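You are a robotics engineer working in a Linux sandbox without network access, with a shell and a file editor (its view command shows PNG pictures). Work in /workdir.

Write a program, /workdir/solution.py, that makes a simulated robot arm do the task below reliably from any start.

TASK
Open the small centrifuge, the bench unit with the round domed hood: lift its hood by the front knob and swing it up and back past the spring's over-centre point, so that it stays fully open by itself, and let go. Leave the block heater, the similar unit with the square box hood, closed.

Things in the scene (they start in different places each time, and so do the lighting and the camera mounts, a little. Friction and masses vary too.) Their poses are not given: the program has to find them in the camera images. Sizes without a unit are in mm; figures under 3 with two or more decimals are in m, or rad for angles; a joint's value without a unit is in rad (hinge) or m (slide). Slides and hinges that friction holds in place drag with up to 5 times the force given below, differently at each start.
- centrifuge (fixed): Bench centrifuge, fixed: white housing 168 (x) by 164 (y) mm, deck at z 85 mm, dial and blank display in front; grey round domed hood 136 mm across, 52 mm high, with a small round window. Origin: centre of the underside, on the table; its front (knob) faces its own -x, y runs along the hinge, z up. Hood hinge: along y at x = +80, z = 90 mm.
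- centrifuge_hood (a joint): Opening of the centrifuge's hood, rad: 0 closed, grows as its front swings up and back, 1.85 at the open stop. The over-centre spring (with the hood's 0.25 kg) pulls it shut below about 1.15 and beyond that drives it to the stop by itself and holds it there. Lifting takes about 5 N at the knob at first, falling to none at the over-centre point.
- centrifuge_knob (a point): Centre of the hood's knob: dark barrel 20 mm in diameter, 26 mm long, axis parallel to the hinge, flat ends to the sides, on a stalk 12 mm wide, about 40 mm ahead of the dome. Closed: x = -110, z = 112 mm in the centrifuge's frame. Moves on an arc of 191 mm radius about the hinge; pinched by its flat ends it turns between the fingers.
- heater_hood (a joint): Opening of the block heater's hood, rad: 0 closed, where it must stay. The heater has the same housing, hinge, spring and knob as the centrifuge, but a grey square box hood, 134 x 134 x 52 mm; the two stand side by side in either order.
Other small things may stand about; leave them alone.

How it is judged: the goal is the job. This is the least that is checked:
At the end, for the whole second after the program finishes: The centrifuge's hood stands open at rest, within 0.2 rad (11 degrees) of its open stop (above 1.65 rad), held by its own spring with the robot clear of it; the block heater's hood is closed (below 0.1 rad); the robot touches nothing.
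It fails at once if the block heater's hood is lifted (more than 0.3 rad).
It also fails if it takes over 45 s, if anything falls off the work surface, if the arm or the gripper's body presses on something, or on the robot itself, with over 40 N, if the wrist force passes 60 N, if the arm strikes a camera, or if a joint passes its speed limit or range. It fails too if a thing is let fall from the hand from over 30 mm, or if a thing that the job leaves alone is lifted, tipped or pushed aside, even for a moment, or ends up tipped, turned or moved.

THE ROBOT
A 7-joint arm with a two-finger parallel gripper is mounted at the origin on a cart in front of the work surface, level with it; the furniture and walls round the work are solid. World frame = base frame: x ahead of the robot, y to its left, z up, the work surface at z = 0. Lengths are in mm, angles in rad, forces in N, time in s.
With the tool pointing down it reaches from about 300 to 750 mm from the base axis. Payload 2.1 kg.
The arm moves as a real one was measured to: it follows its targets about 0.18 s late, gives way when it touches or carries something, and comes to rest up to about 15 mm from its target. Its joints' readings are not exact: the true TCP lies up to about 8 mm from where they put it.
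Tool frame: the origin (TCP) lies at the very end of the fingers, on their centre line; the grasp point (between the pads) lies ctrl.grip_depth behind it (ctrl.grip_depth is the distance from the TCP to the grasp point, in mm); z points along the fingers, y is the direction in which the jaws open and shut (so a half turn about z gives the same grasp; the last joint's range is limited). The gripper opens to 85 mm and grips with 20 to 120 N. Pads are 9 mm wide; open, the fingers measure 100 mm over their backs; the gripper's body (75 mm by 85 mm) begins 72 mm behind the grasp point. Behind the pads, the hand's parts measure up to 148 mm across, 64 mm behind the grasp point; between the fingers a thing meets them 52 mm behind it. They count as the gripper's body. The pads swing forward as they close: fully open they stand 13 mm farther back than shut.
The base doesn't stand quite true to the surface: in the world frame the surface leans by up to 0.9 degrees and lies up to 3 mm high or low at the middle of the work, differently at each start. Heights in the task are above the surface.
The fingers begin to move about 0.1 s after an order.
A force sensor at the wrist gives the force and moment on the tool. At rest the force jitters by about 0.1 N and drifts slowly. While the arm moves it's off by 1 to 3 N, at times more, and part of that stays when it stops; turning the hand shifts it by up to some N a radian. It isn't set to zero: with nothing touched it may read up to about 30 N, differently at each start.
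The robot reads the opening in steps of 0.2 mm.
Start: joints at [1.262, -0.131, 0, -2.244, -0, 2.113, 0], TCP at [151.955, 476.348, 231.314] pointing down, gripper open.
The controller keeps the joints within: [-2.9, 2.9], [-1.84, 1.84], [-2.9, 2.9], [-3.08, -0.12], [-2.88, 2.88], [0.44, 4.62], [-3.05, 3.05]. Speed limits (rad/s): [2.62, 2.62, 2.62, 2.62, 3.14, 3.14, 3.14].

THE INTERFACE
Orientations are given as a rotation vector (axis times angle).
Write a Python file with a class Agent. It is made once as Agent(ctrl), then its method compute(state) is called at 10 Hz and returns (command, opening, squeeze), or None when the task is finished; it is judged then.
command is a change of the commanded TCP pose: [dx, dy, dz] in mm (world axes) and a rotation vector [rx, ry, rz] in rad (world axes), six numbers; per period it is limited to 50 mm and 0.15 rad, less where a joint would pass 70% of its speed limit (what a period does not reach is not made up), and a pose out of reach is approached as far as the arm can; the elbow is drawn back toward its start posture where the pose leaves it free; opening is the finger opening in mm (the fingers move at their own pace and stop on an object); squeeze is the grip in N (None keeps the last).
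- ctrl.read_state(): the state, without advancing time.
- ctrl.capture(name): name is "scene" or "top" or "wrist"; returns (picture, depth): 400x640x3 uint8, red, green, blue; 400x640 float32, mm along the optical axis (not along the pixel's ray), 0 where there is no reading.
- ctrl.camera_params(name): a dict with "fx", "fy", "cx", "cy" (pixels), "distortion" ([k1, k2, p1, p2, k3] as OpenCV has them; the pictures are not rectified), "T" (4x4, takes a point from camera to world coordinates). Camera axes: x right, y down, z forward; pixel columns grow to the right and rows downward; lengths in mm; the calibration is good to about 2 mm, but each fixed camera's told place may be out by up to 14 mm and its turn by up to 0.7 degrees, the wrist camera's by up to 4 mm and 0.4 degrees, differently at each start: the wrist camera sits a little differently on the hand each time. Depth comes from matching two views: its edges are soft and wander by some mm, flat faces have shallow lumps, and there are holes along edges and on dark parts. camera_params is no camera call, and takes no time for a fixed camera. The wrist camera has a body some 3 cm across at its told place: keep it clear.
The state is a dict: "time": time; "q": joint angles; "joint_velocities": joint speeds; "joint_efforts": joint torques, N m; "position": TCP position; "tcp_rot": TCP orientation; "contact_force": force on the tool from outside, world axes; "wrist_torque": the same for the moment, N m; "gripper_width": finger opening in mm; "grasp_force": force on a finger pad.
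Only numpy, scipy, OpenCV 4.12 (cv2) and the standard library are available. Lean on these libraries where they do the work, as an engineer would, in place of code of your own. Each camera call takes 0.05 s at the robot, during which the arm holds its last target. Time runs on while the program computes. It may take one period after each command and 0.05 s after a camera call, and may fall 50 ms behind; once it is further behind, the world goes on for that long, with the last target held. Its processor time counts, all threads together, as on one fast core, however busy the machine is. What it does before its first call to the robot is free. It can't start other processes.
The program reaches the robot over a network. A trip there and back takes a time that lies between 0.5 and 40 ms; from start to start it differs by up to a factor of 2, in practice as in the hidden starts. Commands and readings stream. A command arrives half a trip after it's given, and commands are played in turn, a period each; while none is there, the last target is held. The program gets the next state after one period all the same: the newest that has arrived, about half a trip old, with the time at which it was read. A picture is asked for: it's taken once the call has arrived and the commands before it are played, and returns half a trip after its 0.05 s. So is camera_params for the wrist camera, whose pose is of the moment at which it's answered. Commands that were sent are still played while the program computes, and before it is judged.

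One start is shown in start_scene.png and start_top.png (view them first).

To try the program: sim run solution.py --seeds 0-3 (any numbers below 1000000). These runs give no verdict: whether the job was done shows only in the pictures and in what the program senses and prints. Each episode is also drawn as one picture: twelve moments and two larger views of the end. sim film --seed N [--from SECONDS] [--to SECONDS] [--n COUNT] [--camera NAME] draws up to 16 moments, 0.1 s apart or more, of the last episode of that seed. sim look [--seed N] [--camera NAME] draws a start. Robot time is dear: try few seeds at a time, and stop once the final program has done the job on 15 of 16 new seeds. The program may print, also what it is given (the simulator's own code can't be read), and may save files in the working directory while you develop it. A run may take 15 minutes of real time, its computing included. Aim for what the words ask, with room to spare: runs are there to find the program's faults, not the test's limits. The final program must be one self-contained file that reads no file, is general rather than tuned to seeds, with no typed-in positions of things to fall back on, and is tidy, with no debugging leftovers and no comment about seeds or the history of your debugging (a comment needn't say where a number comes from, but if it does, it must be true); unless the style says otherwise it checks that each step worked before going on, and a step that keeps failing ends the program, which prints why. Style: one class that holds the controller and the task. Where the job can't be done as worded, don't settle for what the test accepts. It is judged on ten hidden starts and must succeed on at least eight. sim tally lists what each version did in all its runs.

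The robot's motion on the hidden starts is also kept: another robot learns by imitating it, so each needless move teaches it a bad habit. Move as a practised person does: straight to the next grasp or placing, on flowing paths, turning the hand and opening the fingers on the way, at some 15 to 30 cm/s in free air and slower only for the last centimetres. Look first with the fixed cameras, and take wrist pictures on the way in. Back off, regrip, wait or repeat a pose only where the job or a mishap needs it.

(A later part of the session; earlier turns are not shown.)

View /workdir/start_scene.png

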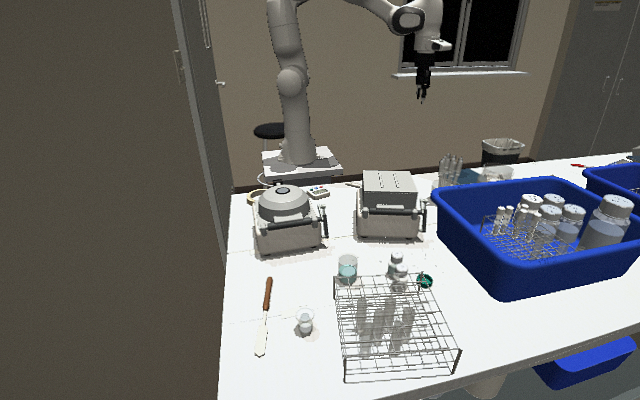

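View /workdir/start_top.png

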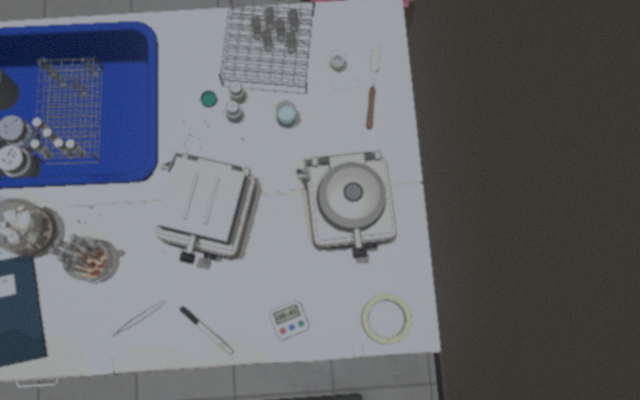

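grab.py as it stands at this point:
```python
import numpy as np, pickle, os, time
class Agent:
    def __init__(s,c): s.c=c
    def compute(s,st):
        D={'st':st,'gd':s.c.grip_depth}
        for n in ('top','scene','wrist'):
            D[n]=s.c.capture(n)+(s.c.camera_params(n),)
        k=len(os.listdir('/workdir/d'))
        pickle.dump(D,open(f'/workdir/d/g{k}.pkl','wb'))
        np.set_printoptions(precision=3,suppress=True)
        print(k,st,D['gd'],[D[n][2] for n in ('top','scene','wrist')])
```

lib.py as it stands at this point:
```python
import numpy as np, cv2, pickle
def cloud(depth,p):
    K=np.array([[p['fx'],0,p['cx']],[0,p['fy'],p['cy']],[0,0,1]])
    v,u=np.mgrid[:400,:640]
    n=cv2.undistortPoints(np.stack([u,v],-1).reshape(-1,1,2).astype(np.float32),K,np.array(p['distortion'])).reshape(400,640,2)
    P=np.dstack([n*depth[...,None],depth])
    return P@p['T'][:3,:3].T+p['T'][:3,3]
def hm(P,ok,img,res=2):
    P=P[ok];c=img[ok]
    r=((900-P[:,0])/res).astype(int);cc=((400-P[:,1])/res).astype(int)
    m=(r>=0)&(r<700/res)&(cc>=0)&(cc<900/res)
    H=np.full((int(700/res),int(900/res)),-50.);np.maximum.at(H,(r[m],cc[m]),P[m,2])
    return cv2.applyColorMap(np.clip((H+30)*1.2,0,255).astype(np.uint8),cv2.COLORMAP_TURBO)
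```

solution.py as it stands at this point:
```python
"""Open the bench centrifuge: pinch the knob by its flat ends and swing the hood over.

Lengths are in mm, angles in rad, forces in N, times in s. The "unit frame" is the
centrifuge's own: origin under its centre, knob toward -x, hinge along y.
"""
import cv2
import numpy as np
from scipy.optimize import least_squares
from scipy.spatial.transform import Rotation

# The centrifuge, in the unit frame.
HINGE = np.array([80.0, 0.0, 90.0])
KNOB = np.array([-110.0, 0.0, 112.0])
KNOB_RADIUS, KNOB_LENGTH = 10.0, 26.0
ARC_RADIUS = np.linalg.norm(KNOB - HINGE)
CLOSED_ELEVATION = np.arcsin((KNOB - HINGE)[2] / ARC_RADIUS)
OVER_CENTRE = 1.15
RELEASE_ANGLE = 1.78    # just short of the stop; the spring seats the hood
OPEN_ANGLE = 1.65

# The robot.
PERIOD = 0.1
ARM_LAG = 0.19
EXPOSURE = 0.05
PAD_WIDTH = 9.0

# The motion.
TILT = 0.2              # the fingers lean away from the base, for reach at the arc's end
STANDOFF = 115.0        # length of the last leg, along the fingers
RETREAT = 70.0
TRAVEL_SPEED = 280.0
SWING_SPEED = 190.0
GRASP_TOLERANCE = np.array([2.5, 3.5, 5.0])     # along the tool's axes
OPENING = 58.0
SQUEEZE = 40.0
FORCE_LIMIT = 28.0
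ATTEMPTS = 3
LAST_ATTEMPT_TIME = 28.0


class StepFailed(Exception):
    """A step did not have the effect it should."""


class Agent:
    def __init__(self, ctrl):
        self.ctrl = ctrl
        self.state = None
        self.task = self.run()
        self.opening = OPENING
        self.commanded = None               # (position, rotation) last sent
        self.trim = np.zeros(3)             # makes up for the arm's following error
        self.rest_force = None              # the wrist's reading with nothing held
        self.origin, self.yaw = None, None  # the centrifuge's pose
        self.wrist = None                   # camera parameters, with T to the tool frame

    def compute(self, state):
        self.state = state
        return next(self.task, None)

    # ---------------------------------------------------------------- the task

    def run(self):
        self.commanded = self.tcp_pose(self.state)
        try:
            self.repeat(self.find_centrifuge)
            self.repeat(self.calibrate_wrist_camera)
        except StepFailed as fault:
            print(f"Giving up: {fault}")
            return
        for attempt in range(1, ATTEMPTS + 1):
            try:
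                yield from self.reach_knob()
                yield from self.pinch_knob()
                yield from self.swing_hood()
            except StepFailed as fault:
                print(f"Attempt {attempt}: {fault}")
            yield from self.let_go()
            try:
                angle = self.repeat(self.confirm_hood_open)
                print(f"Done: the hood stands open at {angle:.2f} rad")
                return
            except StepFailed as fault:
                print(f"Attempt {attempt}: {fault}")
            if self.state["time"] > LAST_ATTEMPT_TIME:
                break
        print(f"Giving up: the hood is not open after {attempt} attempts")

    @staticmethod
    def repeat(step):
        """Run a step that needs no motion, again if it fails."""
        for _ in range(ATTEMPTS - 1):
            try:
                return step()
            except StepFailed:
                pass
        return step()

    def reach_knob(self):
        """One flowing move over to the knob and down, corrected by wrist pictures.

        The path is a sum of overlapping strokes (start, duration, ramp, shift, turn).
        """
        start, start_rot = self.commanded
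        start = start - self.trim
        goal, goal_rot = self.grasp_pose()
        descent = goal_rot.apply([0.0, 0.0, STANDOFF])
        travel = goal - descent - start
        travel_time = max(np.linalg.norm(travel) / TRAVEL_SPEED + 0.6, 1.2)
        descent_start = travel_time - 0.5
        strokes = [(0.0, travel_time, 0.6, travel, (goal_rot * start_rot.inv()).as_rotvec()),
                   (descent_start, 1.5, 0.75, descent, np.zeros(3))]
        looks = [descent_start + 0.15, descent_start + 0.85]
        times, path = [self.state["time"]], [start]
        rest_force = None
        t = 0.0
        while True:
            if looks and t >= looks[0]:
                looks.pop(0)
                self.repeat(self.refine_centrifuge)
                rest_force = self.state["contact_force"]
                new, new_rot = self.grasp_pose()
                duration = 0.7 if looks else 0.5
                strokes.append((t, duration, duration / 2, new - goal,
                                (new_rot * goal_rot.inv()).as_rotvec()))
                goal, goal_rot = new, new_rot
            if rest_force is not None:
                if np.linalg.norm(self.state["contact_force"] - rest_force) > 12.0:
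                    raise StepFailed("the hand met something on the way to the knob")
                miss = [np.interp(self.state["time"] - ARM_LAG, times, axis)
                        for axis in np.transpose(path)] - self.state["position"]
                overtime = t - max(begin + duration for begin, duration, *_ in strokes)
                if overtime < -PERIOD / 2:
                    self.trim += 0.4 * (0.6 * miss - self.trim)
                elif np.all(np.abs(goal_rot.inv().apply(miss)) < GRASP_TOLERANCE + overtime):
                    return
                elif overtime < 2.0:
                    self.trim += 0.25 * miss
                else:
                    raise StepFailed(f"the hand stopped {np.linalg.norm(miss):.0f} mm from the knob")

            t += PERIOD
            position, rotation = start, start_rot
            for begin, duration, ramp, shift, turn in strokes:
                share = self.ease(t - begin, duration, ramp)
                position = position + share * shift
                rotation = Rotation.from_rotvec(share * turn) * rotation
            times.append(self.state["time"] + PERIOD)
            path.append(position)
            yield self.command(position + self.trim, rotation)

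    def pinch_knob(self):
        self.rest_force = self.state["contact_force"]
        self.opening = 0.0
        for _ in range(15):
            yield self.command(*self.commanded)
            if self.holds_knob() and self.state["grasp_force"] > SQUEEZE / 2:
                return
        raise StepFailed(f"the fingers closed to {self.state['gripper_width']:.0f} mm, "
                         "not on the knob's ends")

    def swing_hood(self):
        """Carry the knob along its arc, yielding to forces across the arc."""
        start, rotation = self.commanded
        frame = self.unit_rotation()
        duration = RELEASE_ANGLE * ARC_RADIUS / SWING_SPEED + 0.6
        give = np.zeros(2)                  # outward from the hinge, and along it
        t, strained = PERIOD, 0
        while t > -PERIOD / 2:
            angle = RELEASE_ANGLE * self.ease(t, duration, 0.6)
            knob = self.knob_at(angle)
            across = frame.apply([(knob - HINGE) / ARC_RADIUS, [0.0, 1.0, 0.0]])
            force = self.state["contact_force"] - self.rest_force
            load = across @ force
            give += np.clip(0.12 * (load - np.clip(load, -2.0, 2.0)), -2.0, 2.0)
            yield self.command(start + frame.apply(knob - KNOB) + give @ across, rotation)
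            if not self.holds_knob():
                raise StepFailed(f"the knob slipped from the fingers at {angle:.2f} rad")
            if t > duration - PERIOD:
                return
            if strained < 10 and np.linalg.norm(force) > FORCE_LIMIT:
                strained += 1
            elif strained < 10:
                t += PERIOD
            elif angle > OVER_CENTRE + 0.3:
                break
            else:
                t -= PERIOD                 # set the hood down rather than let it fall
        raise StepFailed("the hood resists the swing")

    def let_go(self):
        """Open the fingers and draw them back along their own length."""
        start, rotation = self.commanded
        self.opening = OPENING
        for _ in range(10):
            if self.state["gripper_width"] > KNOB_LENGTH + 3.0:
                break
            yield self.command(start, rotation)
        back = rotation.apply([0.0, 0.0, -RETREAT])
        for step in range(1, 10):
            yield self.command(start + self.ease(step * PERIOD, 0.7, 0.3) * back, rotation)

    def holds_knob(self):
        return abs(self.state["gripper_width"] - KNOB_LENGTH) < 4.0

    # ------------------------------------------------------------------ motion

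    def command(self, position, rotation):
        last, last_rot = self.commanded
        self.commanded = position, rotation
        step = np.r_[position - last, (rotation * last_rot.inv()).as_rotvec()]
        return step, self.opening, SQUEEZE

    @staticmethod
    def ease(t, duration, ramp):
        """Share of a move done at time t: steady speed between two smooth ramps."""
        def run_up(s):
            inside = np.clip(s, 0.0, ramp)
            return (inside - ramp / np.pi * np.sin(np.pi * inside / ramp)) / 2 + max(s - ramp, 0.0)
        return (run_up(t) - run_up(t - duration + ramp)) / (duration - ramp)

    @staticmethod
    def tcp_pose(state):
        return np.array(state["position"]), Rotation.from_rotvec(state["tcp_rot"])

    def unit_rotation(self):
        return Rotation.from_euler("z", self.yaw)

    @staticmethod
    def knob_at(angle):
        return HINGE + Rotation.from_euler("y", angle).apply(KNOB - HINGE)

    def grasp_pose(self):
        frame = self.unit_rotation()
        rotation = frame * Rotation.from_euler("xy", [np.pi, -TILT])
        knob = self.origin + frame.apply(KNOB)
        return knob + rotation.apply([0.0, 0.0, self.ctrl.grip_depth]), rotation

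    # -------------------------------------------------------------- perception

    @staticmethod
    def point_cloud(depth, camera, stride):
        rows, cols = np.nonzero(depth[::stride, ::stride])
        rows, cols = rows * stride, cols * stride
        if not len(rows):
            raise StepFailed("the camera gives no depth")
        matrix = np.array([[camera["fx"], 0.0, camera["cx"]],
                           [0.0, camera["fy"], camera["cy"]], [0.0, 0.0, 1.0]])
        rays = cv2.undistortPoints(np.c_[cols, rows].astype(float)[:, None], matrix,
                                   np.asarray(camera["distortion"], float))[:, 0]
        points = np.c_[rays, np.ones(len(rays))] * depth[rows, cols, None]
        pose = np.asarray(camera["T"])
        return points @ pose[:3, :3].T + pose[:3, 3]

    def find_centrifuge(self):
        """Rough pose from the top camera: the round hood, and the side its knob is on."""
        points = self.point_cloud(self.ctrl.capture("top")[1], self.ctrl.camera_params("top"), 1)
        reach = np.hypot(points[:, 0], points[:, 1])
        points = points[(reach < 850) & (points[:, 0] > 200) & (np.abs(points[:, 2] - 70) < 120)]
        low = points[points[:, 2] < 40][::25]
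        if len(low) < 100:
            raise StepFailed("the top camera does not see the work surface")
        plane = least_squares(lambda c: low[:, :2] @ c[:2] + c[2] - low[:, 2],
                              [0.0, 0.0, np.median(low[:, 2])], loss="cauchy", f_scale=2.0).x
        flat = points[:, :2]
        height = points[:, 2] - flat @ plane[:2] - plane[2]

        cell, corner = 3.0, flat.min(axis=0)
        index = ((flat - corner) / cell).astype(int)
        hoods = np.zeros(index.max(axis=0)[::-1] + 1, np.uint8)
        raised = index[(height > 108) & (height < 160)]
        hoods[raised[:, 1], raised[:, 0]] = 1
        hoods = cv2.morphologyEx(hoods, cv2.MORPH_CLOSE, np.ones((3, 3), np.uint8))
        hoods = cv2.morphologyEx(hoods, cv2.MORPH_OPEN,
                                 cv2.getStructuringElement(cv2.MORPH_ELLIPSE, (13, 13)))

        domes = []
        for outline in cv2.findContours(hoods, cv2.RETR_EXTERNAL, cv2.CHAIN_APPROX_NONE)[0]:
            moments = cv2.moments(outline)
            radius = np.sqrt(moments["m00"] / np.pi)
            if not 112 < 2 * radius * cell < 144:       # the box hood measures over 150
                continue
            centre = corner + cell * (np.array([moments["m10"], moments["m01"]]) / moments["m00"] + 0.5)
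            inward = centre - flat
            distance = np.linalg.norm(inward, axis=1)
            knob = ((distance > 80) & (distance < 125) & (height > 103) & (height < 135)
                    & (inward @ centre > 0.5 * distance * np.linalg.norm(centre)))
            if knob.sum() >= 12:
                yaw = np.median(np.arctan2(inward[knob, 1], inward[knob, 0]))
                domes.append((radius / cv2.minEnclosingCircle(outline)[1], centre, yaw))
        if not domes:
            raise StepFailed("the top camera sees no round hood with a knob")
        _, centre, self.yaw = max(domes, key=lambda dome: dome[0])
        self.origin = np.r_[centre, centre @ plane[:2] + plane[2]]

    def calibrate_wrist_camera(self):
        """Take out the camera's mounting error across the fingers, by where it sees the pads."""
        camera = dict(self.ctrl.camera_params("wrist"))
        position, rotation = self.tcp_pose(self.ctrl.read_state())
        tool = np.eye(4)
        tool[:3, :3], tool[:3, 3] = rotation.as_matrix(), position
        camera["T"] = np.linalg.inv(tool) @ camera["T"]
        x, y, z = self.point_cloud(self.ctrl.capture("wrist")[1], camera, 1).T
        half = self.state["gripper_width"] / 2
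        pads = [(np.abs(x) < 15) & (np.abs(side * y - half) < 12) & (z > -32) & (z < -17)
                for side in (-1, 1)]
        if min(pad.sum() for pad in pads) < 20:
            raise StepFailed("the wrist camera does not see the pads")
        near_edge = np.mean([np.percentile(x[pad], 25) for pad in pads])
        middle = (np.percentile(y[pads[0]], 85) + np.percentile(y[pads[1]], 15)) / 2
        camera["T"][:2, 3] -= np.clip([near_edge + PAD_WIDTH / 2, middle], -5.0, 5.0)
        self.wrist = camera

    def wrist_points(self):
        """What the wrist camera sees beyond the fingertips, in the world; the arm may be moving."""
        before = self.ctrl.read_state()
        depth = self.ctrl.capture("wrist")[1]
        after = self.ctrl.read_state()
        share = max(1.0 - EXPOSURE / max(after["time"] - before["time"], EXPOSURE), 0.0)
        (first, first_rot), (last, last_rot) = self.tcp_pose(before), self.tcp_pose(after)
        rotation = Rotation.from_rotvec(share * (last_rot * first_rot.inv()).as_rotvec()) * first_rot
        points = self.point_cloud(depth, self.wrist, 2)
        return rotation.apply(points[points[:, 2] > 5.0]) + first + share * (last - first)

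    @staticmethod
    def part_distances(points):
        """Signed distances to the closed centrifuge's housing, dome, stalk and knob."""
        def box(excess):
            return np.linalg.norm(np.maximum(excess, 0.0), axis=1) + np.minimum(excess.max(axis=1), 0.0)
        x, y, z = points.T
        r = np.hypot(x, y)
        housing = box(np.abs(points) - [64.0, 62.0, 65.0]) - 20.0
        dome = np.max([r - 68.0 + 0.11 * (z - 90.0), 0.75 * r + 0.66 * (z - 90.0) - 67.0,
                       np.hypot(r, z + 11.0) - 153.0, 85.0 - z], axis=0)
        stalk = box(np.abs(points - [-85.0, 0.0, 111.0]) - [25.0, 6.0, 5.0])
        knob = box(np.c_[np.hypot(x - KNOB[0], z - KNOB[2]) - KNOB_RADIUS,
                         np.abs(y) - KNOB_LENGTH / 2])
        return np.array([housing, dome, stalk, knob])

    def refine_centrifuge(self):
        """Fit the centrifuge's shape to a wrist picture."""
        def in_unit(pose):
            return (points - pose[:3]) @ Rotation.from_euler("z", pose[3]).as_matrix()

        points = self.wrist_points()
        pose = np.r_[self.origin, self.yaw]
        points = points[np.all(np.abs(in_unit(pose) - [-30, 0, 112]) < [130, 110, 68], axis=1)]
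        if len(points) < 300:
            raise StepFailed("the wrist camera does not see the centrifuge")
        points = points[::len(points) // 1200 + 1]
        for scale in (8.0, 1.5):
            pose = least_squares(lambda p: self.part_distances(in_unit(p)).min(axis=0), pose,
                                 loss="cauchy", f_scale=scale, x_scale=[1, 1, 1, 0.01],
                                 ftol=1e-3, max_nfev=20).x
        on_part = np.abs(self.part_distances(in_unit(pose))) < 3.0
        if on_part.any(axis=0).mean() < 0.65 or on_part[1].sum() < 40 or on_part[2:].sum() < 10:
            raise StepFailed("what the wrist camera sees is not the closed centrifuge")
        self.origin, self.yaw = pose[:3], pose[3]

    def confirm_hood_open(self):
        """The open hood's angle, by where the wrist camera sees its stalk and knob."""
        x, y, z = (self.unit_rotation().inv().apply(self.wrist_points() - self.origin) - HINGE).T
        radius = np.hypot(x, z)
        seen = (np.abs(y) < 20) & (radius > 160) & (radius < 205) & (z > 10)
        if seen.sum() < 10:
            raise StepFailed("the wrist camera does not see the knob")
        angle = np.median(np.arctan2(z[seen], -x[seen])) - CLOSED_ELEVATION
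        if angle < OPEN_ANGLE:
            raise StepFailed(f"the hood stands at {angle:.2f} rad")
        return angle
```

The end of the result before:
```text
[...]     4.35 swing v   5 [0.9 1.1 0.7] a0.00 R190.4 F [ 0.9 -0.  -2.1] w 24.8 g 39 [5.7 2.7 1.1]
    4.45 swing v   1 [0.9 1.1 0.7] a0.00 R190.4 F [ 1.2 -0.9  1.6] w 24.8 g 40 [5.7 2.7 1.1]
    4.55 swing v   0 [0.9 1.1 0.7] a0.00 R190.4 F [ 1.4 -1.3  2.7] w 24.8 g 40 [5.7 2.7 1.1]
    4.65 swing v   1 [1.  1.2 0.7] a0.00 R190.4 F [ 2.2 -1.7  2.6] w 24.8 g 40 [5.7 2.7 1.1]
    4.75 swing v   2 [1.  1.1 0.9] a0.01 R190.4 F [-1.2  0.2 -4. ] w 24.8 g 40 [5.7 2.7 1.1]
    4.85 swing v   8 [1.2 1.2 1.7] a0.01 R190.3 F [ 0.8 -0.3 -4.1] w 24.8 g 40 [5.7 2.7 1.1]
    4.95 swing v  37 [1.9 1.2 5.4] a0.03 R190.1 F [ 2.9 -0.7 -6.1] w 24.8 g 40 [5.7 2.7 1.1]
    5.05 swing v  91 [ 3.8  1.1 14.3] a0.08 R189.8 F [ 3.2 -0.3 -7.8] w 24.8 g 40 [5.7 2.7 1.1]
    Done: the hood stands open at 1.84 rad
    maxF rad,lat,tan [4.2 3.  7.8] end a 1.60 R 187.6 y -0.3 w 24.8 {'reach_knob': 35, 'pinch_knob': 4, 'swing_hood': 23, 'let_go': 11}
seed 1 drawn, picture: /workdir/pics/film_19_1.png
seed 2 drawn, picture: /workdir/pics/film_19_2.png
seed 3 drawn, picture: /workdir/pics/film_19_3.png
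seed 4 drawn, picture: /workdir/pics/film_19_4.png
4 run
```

```bash
cd /workdir; sed -i 's/if t > duration - PERIOD:/if t > duration:/' solution.py
(cat solution.py; sed s/VERB/0/ dbg_tail.py; cat <<'E'
_B=Agent
class Agent(_B):
    n=0
    def reach_knob(s):
        global FORCE_LIMIT
        s.n+=1;FORCE_LIMIT=28
        yield from _B.reach_knob(s)
    def grasp_pose(s):
        p,r=_B.grasp_pose(s)
        return (p+r.apply([-20,0,0]) if s.n==1 else p),r
    def knob_at(s,a):
        global FORCE_LIMIT
        if s.n==2 and a>.6: FORCE_LIMIT=0
        return _B.knob_at(a)
E
) > inj.py; sim run inj.py --seeds 5
```

```text
seed 5: ran (22.67 s, 0.06 s of it while the program computed)
  peaks (forces smoothed over 0.04 s; joint_speed as a share of its limit): {'wrist_N': 17.72, 'joint_speed': 0.28}
  printed:
    cam [ 3.6  0.6 -0. ]
    refine fail what the wrist camera sees is not the closed centrifuge
    refine [ 538.2 -149.8    0.5] yaw -0.160 dknob [ 4.  -6.6 14.8] dyaw 0.009
    refine [ 538.8 -148.5   -0.6] yaw -0.163 dknob [ 0.7  1.7 -1.1] dyaw -0.003
    Attempt 1: the fingers closed to 0 mm, not on the knob's ends
    Attempt 1: the hood stands at 0.03 rad
    refine [ 538.9 -149.    -0.5] yaw -0.159 dknob [ 0.1 -0.9  0.1] dyaw 0.003
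    refine [ 538.8 -148.2   -0.8] yaw -0.158 dknob [-0.2  0.6 -0.4] dyaw 0.002
    Attempt 2: the hood resists the swing
    Attempt 2: the hood stands at 0.04 rad
    refine [ 538.6 -149.    -0.6] yaw -0.161 dknob [-0.2 -0.4  0.3] dyaw -0.004
    refine [ 538.7 -148.2   -0.8] yaw -0.157 dknob [ 0.1  0.3 -0.3] dyaw 0.004
    Done: the hood stands open at 1.82 rad
    maxF rad,lat,tan [9.6 5.4 8.2] end a 1.68 R 190.4 y -0.9 w 24.8 {'reach_knob': 87, 'pinch_knob': 23, 'swing_hood': 54, 'let_go': 35}
seed 5 drawn, picture: /workdir/pics/film_20_5.png
1 run
```

```bash
cd /workdir; (sed 's/^        if on_part.any(axis=0).mean() < 0.65/        print("fit",len(points),on_part.any(axis=0).mean().round(2),on_part.sum(1),pose.round(2));import pickle;pickle.dump((self.raw,self.origin,self.yaw,pose),open(f"\/workdir\/d\/r{int(self.origin[0])}_{int(self.origin[1])}_{int(self.state[chr(116)+chr(105)+chr(109)+chr(101)]*100)}.pkl","wb"))\n&/; s/^        points = self.wrist_points()$/        points = self.raw = self.wrist_points()/' solution.py; sed s/VERB/0/ dbg_tail.py) > dbg.py; sim run dbg.py --seeds 5-10
```

```text
seed 5: ran (9.62 s, 0.06 s of it while the program computed)
  peaks (forces smoothed over 0.04 s; joint_speed as a share of its limit): {'wrist_N': 8.86, 'joint_speed': 0.28}
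  printed:
    cam [ 3.6  0.6 -0. ]
    fit 908 0.91 [611 218   3  41] [ 538.5 -149.7    1.1   -0.2]
    refine [ 538.5 -149.7    1.1] yaw -0.162 dknob [ 4.5 -6.2 15.3] dyaw 0.007
    fit 1010 0.93 [392 490  65  65] [ 539.1 -148.1   -0.8   -0.2]
    refine [ 539.1 -148.1   -0.8] yaw -0.162 dknob [ 0.6  1.6 -1.8] dyaw 0.000
    Done: the hood stands open at 1.82 rad
    maxF rad,lat,tan [5.  1.5 7.1] end a 1.66 R 188.8 y -0.8 w 24.8 {'reach_knob': 39, 'pinch_knob': 4, 'swing_hood': 24, 'let_go': 11}
seed 6: ran (8.85 s, 0.06 s of it while the program computed)
  peaks (forces smoothed over 0.04 s; joint_speed as a share of its limit): {'wrist_N': 12.62, 'joint_speed': 0.29}
  printed:
    cam [ 0.2  0.9 -0. ]
    fit 1088 0.91 [643 362  17  37] [581.1 133.   10.6  -0.1]
    refine [581.1 133.   10.6] yaw -0.093 dknob [ 7.8 -1.5  7. ] dyaw 0.001
    fit 1191 0.93 [429 626  62  74] [580.5 134.5   9.5  -0.1]
    refine [580.4 134.5   9.5] yaw -0.096 dknob [-0.7  1.7 -1.1] dyaw -0.002
    Done: the hood stands open at 1.83 rad
    maxF rad,lat,tan [10.3  8.4  6.5] end a 1.66 R 186.7 y -1.4 w 24.6 {'reach_knob': 32, 'pinch_knob': 4, 'swing_hood': 24, 'let_go': 11}
seed 7: ran (9.59 s, 0.08 s of it while the program computed)
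  peaks (forces smoothed over 0.04 s; joint_speed as a share of its limit): {'wrist_N': 13.9, 'joint_speed': 0.28}
  printed:
    cam [ 0.3 -1.2 -0. ]
    fit 1057 0.91 [608 372   3  42] [ 559.9 -126.3    5.5   -0.2]
    refine [ 559.9 -126.3    5.6] yaw -0.198 dknob [ 4.1 -7.6 -0.7] dyaw -0.012
    fit 1189 0.93 [423 620  63  70] [ 558.5 -122.3    4.2   -0.2]
    refine [ 558.5 -122.3    4.2] yaw -0.195 dknob [-1.4  3.7 -1.3] dyaw 0.003
    Done: the hood stands open at 1.82 rad
    maxF rad,lat,tan [ 4.5 14.1  8. ] end a 1.66 R 187.9 y -3.3 w 24.6 {'reach_knob': 39, 'pinch_knob': 4, 'swing_hood': 24, 'let_go': 11}
seed 8: ran (15.15 s, 0.18 s of it while the program computed)
  peaks (forces smoothed over 0.04 s; joint_speed as a share of its limit): {'wrist_N': 39.35, 'joint_speed': 0.44}
  printed:
    cam [-0.5 -1.7 -0. ]
    fit 805 0.92 [423 318  16  40] [564.8 166.3   3.9   0.2]
    refine [564.8 166.3   3.9] yaw 0.191 dknob [ 8.4  4.5 -0.7] dyaw 0.014
    fit 1182 0.93 [414 629  65  70] [564.1 167.9   2.1   0.2]
    refine [564.1 167.9   2.1] yaw 0.189 dknob [-0.8  1.8 -1.8] dyaw -0.002
    Attempt 1: the hood resists the swing
    Attempt 1: the hood stands at 1.28 rad
    fit 1068 0.49 [523 205   0   0] [566.3 165.    3.5   0.2]
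    refine fail what the wrist camera sees is not the closed centrifuge
    fit 1129 0.56 [628 239   0   0] [566.  165.7   4.1   0.2]
    refine fail what the wrist camera sees is not the closed centrifuge
    fit 1039 0.58 [597 210   0   0] [566.1 165.7   4.3   0.2]
    refine fail what the wrist camera sees is not the closed centrifuge
    Attempt 2: what the wrist camera sees is not the closed centrifuge
    Attempt 2: the wrist camera does not see the knob
    fit 1199 0.56 [669 223   0   0] [565.2 165.    3.2   0.2]
    refine fail what the wrist camera sees is not the closed centrifuge
    fit 1187 0.57 [674 217   0   0] [564.8 165.5   4.5   0.2]
    refine fail what the wrist camera sees is not the closed centrifuge
    fit 1171 0.58 [675 214   0   0] [564.8 165.3   4.4   0.2]
    refine fail what the wrist camera sees is not the closed centrifuge
    Attempt 3: what the wrist camera sees is not the closed centrifuge
    Attempt 3: the wrist camera does not see the knob
    Giving up: the hood is not open after 3 attempts
    maxF rad,lat,tan [19.4  6.8 36.4] end a 1.37 R 188.6 y -1.3 w 24.8 {'reach_knob': 54, 'pinch_knob': 4, 'swing_hood': 33, 'let_go': 29}
seed 9: ran (9.75 s)
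  peaks (forces smoothed over 0.04 s; joint_speed as a share of its limit): {'wrist_N': 14.46, 'joint_speed': 0.29}
  printed:
    cam [ 1.   1.4 -0. ]
    fit 948 0.92 [473 385  33  46] [ 591.7 -122.5    4.9    0.2]
    refine [ 591.7 -122.5    4.9] yaw 0.178 dknob [-11.6 -10.2   2.2] dyaw -0.035
    fit 936 0.91 [303 484  53  60] [ 591.9 -121.     3.8    0.2]
    refine [ 591.9 -121.     3.8] yaw 0.173 dknob [ 0.1  2.  -1. ] dyaw -0.005
    Done: the hood stands open at 1.83 rad
    maxF rad,lat,tan [6.7 5.2 7.3] end a 1.66 R 188.4 y 4.7 w 24.8 {'reach_knob': 41, 'pinch_knob': 4, 'swing_hood': 24, 'let_go': 11}
seed 10: ran (8.88 s, 0.06 s of it while the program computed)
  peaks (forces smoothed over 0.04 s; joint_speed as a share of its limit): {'wrist_N': 10.84, 'joint_speed': 0.3}
  printed:
    cam [-1.5 -2.9 -0. ]
    fit 846 0.89 [507 243  22  27] [615.7 123.2   5.5  -0.3]
    refine [615.7 123.2   5.5] yaw -0.261 dknob [  8.6 -10.9   4.7] dyaw 0.014
    fit 1119 0.93 [390 607  53  63] [615.  126.8   3.   -0.2]
    refine [615.  126.8   3. ] yaw -0.251 dknob [-0.9  2.5 -2.6] dyaw 0.010
    Done: the hood stands open at 1.84 rad
    maxF rad,lat,tan [9.3 3.1 7.2] end a 1.67 R 186.9 y -2.2 w 24.8 {'reach_knob': 32, 'pinch_knob': 4, 'swing_hood': 24, 'let_go': 11}
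seed 5 drawn, picture: /workdir/pics/film_26_5.png
seed 6 drawn, picture: /workdir/pics/film_26_6.png
seed 7 drawn, picture: /workdir/pics/film_26_7.png
seed 8 drawn, picture: /workdir/pics/film_26_8.png
seed 9 drawn, picture: /workdir/pics/film_26_9.png
seed 10 drawn, picture: /workdir/pics/film_26_10.png
6 run
```

```bash
cd /workdir; sim film --seed 8 --from 5 --to 9 --n 12 --camera scene;  sim film --seed 8 --from 5 --to 9 --n 12 --camera wrist; sim look --seed 8 --camera top; sim look --seed 8 --camera scene
```

View /workdir/pics/film_26_8.png

```text
picture: /workdir/pics/part_0_8.png
picture: /workdir/pics/part_1_8.png
picture: /workdir/pics/look_14.png
picture: /workdir/pics/look_15.png
```

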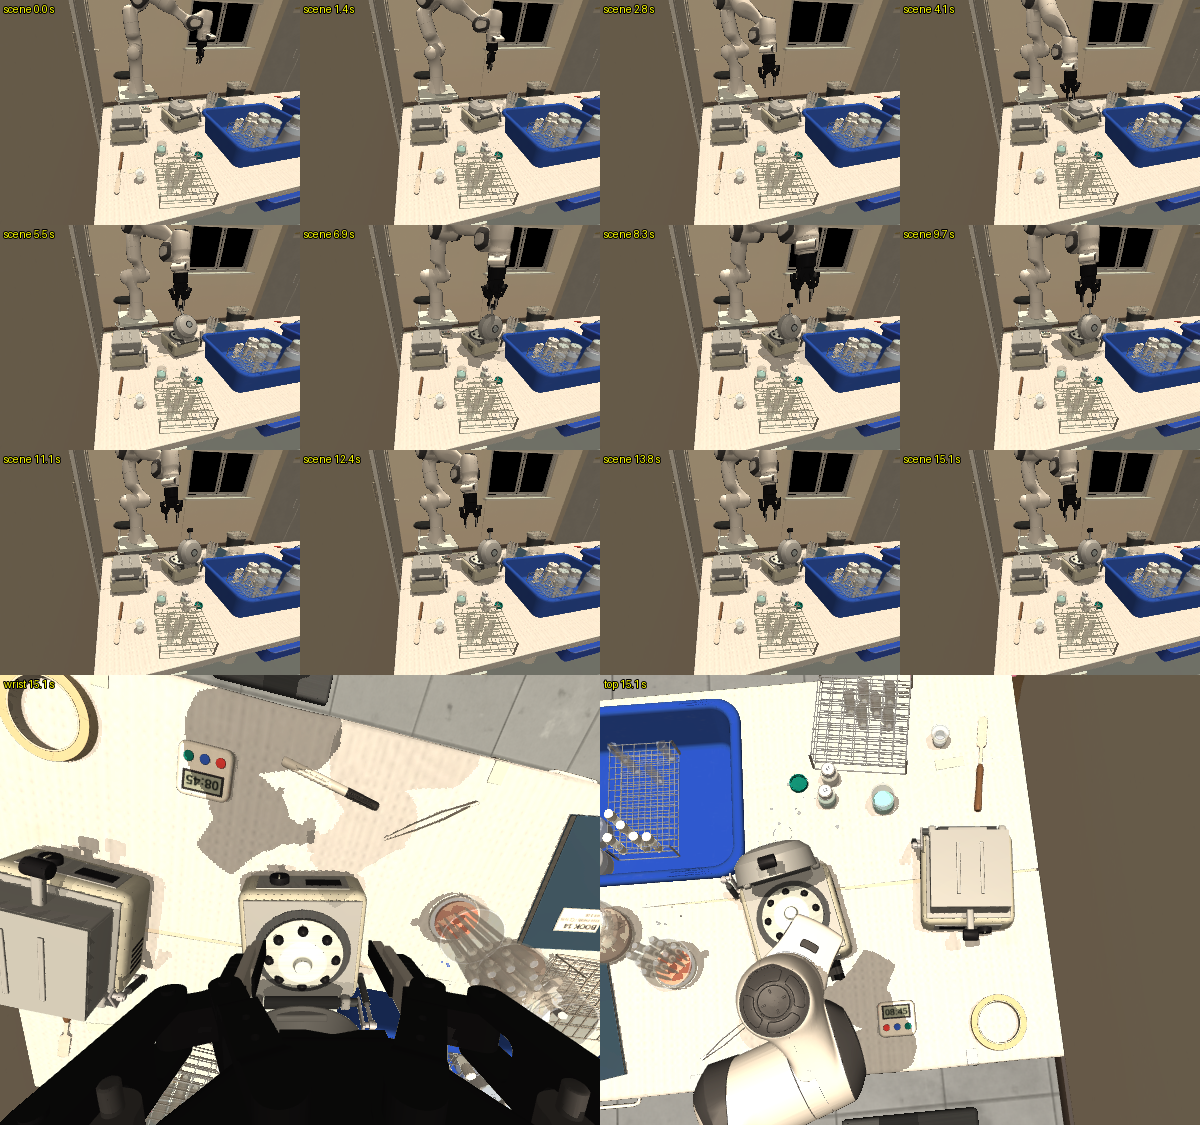

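View /workdir/pics/part_0_8.png

View /workdir/pics/part_1_8.png

```bash
cd /workdir; python3 -c "
import cv2,numpy as np
f=cv2.imread('pics/film_26_8.png');t=cv2.imread('pics/look_14.png');s=cv2.imread('pics/look_15.png')
r=lambda a:cv2.resize(a,(800,600),interpolation=cv2.INTER_CUBIC)
cv2.imwrite('m.png',np.vstack([np.hstack([r(f[820:940,690:850]),r(f[950:1070,260:420])]),np.hstack([r(t[120:270,110:310]),r(s[150:270,330:490])])]))"
```

View /workdir/m.png

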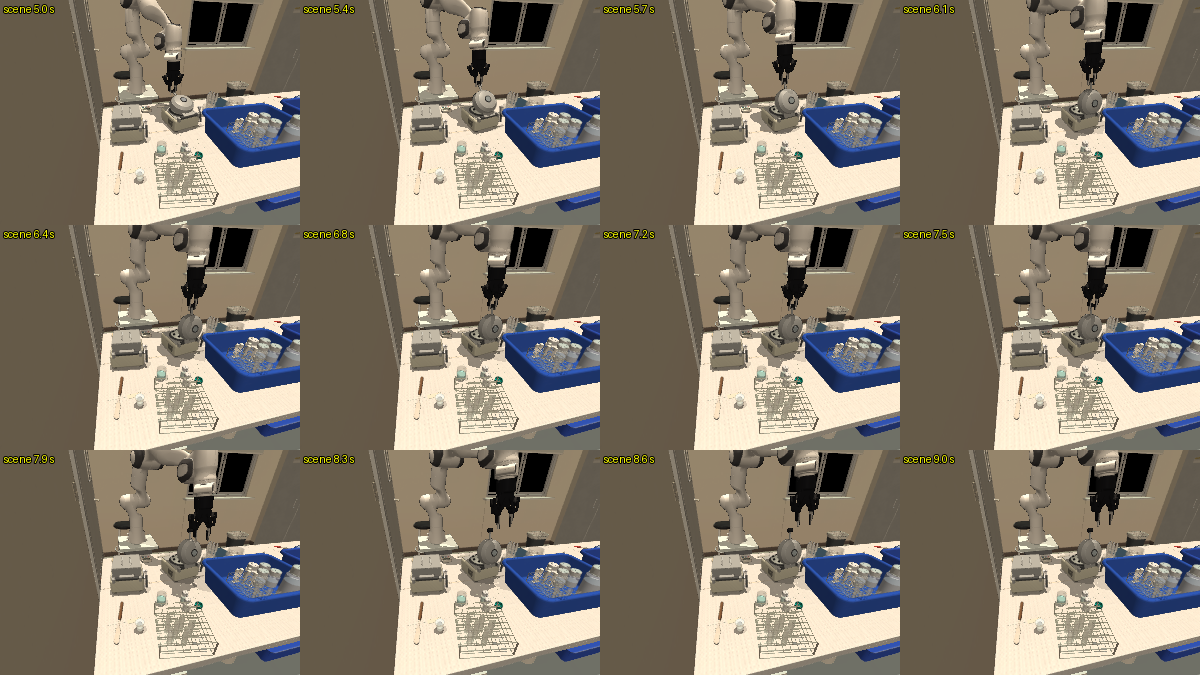

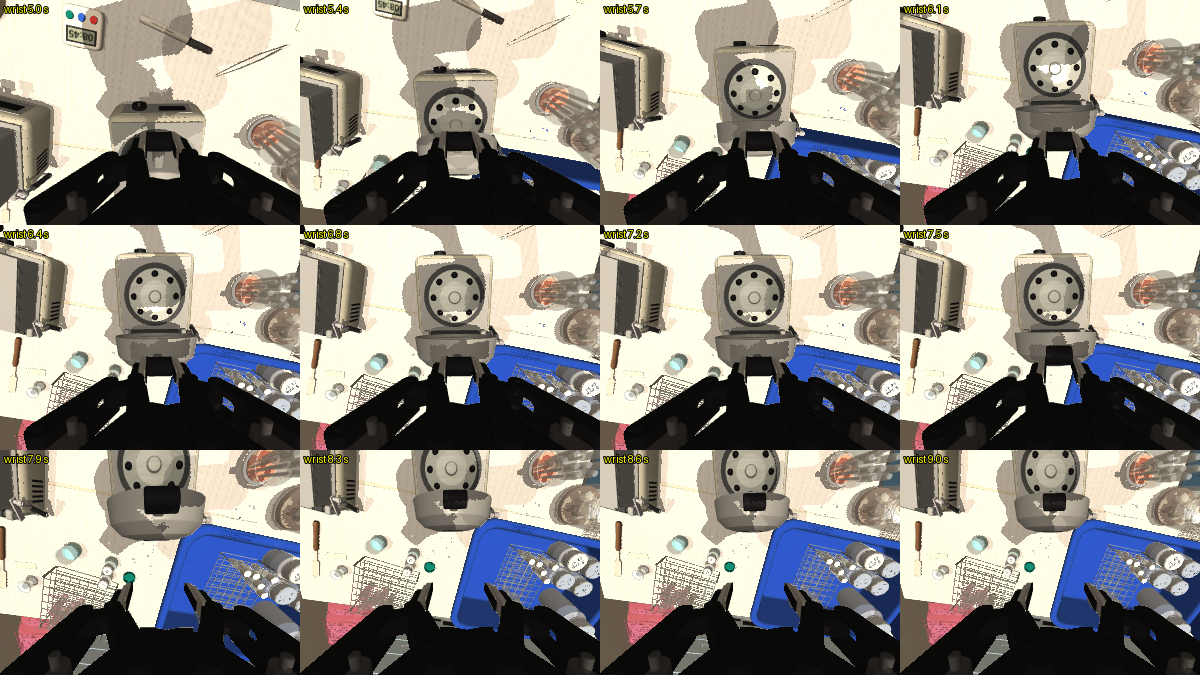

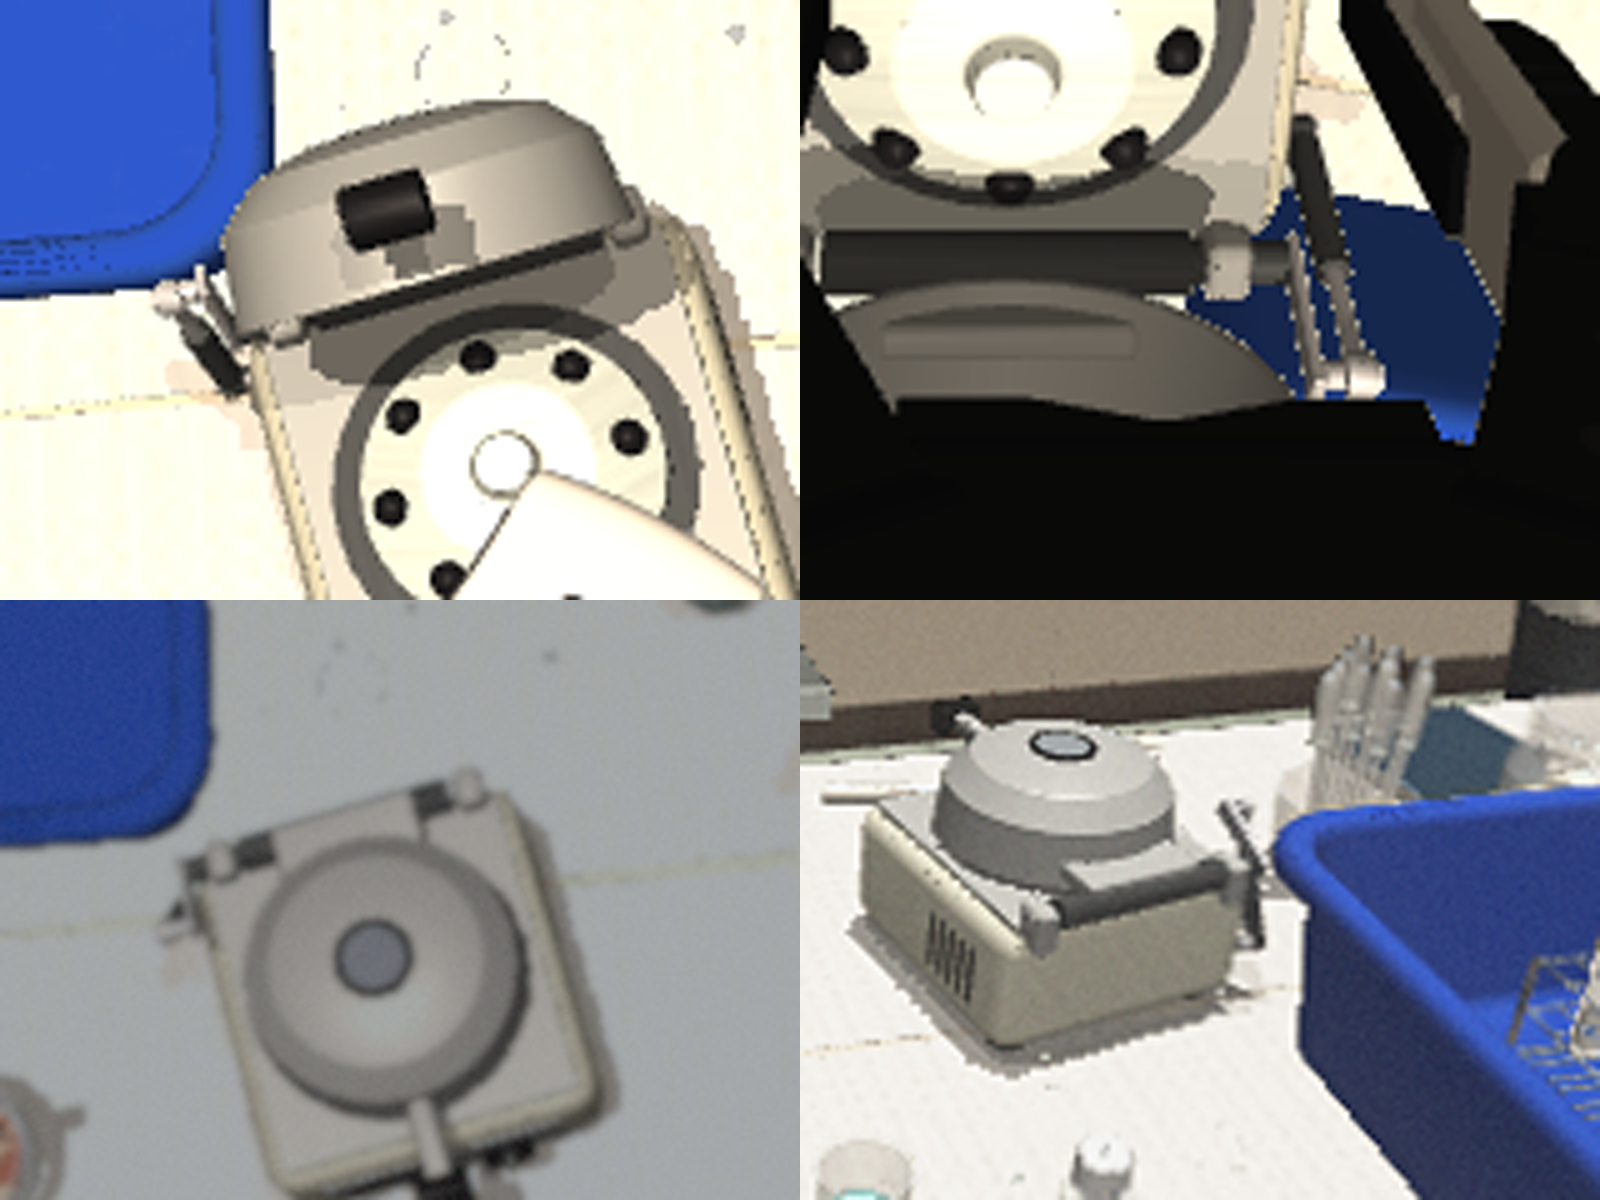

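```bash
cd /workdir; mkdir -p old; mv d/r*.pkl d/w*.pkl old/; sim run grab.py --seeds 8 >/dev/null; ls d; cat > blk.py <<'E'
from lib import *
import solution as S,glob
from scipy.spatial.transform import Rotation as R
np.set_printoptions(precision=0,suppress=True)
class C:
    def __init__(s,D):s.D=D
    def capture(s,n):return s.D[n][:2]
    def camera_params(s,n):return s.D[n][2]
for f in sorted(glob.glob('d/g*')):
    D=pickle.load(open(f,'rb'));a=S.Agent(C(D));a.find_centrifuge()
    i,d,p=D['top'];P=cloud(d,p);blue=(i[...,2]>1.8*i[...,0].astype(float))&(i[...,2]>70)&(d>0)&(P[...,0]>600)
    T=P[blue]-[0,0,a.origin[2]];rim=T[T[:,2]>110]
    lo=np.percentile(rim[:,:2],.5,axis=0);top=np.percentile(rim[:,2],90)
    g=np.stack(np.meshgrid(lo[0]+np.arange(0,120,2.),lo[1]+np.arange(0,120,2.),top-np.arange(0,40,2.)),-1).reshape(-1,3)
    out=[]
    for X in (rim,g):
        U=a.unit_rotation().inv().apply(X-[*a.origin[:2],0])
        hit=[t for t in np.arange(0,1.86,.02) if (a.part_distances(R.from_euler('y',-t).apply(U-S.HINGE)+S.HINGE)[1]<0).sum()>2]
        out.append(round(hit[0],2) if hit else None)
    print(f,a.origin,round(a.yaw,2),'tub corner',lo,round(top),'dome meets rim / bounding box at',out)
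E
python3 blk.py
```

```text
g0.pkl
g1.pkl
g2.pkl
g3.pkl
g4.pkl
g5.pkl
g6.pkl
d/g0.pkl [ 536. -148.    7.] 0.07 tub corner [630. 229.] 131 dome meets rim / bounding box at [None, None]
d/g1.pkl [ 548. -120.  -12.] 0.32 tub corner [627. 259.] 131 dome meets rim / bounding box at [None, None]
d/g2.pkl [591. 131.   8.] -0.31 tub corner [644. 236.] 130 dome meets rim / bounding box at [None, None]
d/g3.pkl [563. 137.   9.] -0.29 tub corner [644. 243.] 134 dome meets rim / bounding box at [None, None]
d/g4.pkl [ 534. -144.  -14.] -0.17 tub corner [634. 236.] 135 dome meets rim / bounding box at [None, None]
d/g5.pkl [595. 147.  -0.] -0.31 tub corner [626. 239.] 124 dome meets rim / bounding box at [None, None]
d/g6.pkl [557. 160.   5.] 0.18 tub corner [636. 231.] 127 dome meets rim / bounding box at [None, np.float64(1.72)]
```

```bash
cd /workdir; sim run dbg.py --seeds 8 | head -12; sim film --seed 8 --from 12 --to 12.1 --n 1 --camera scene; sim film --seed 8 --from 14 --to 14.1 --n 1 --camera top; sim film --seed 8 --from 0 --to 0.1 --n 1 --camera top; python3 -c "
import cv2,glob
for f in sorted(glob.glob('pics/part*')):print(f,cv2.imread(f).shape)"
```

```text
seed 8: ran (14.87 s)
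  peaks (forces smoothed over 0.04 s; joint_speed as a share of its limit): {'wrist_N': 38.22, 'joint_speed': 0.44}
  printed:
    cam [-0.4 -1.6 -0. ]
    fit 809 0.93 [430 314  17  41] [564.8 166.2   4.    0.2]
    refine [564.8 166.2   4. ] yaw 0.193 dknob [ 8.4  4.1 -0.6] dyaw 0.015
    fit 1167 0.93 [407 627  65  58] [564.2 167.6   2.1   0.2]
    refine [564.2 167.6   2.1] yaw 0.188 dknob [-0.7  2.  -1.9] dyaw -0.005
    Attempt 1: the hood resists the swing
    Attempt 1: the hood stands at 1.28 rad
    fit 1067 0.49 [522 209   0   0] [566.5 165.4   3.6   0.2]
    refine fail what the wrist camera sees is not the closed centrifuge
picture: /workdir/pics/part_2_8.png
picture: /workdir/pics/part_3_8.png
picture: /workdir/pics/part_4_8.png
pics/part_0_8.png (675, 1200, 3)
pics/part_1_8.png (675, 1200, 3)
pics/part_2_8.png (450, 1200, 3)
pics/part_3_8.png (450, 1200, 3)
pics/part_4_8.png (450, 1200, 3)
```

```bash
cd /workdir; python3 -c "
import cv2,numpy as np
s=cv2.imread('pics/part_2_8.png');t=cv2.imread('pics/part_3_8.png');u=cv2.imread('pics/part_4_8.png')
r=lambda a:cv2.resize(a,(640,640),interpolation=cv2.INTER_CUBIC)
cv2.imwrite('m.png',np.hstack([r(s[160:280,320:440]),r(u[150:270,90:210]),r(t[150:270,90:210])]))"
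```

View /workdir/m.png

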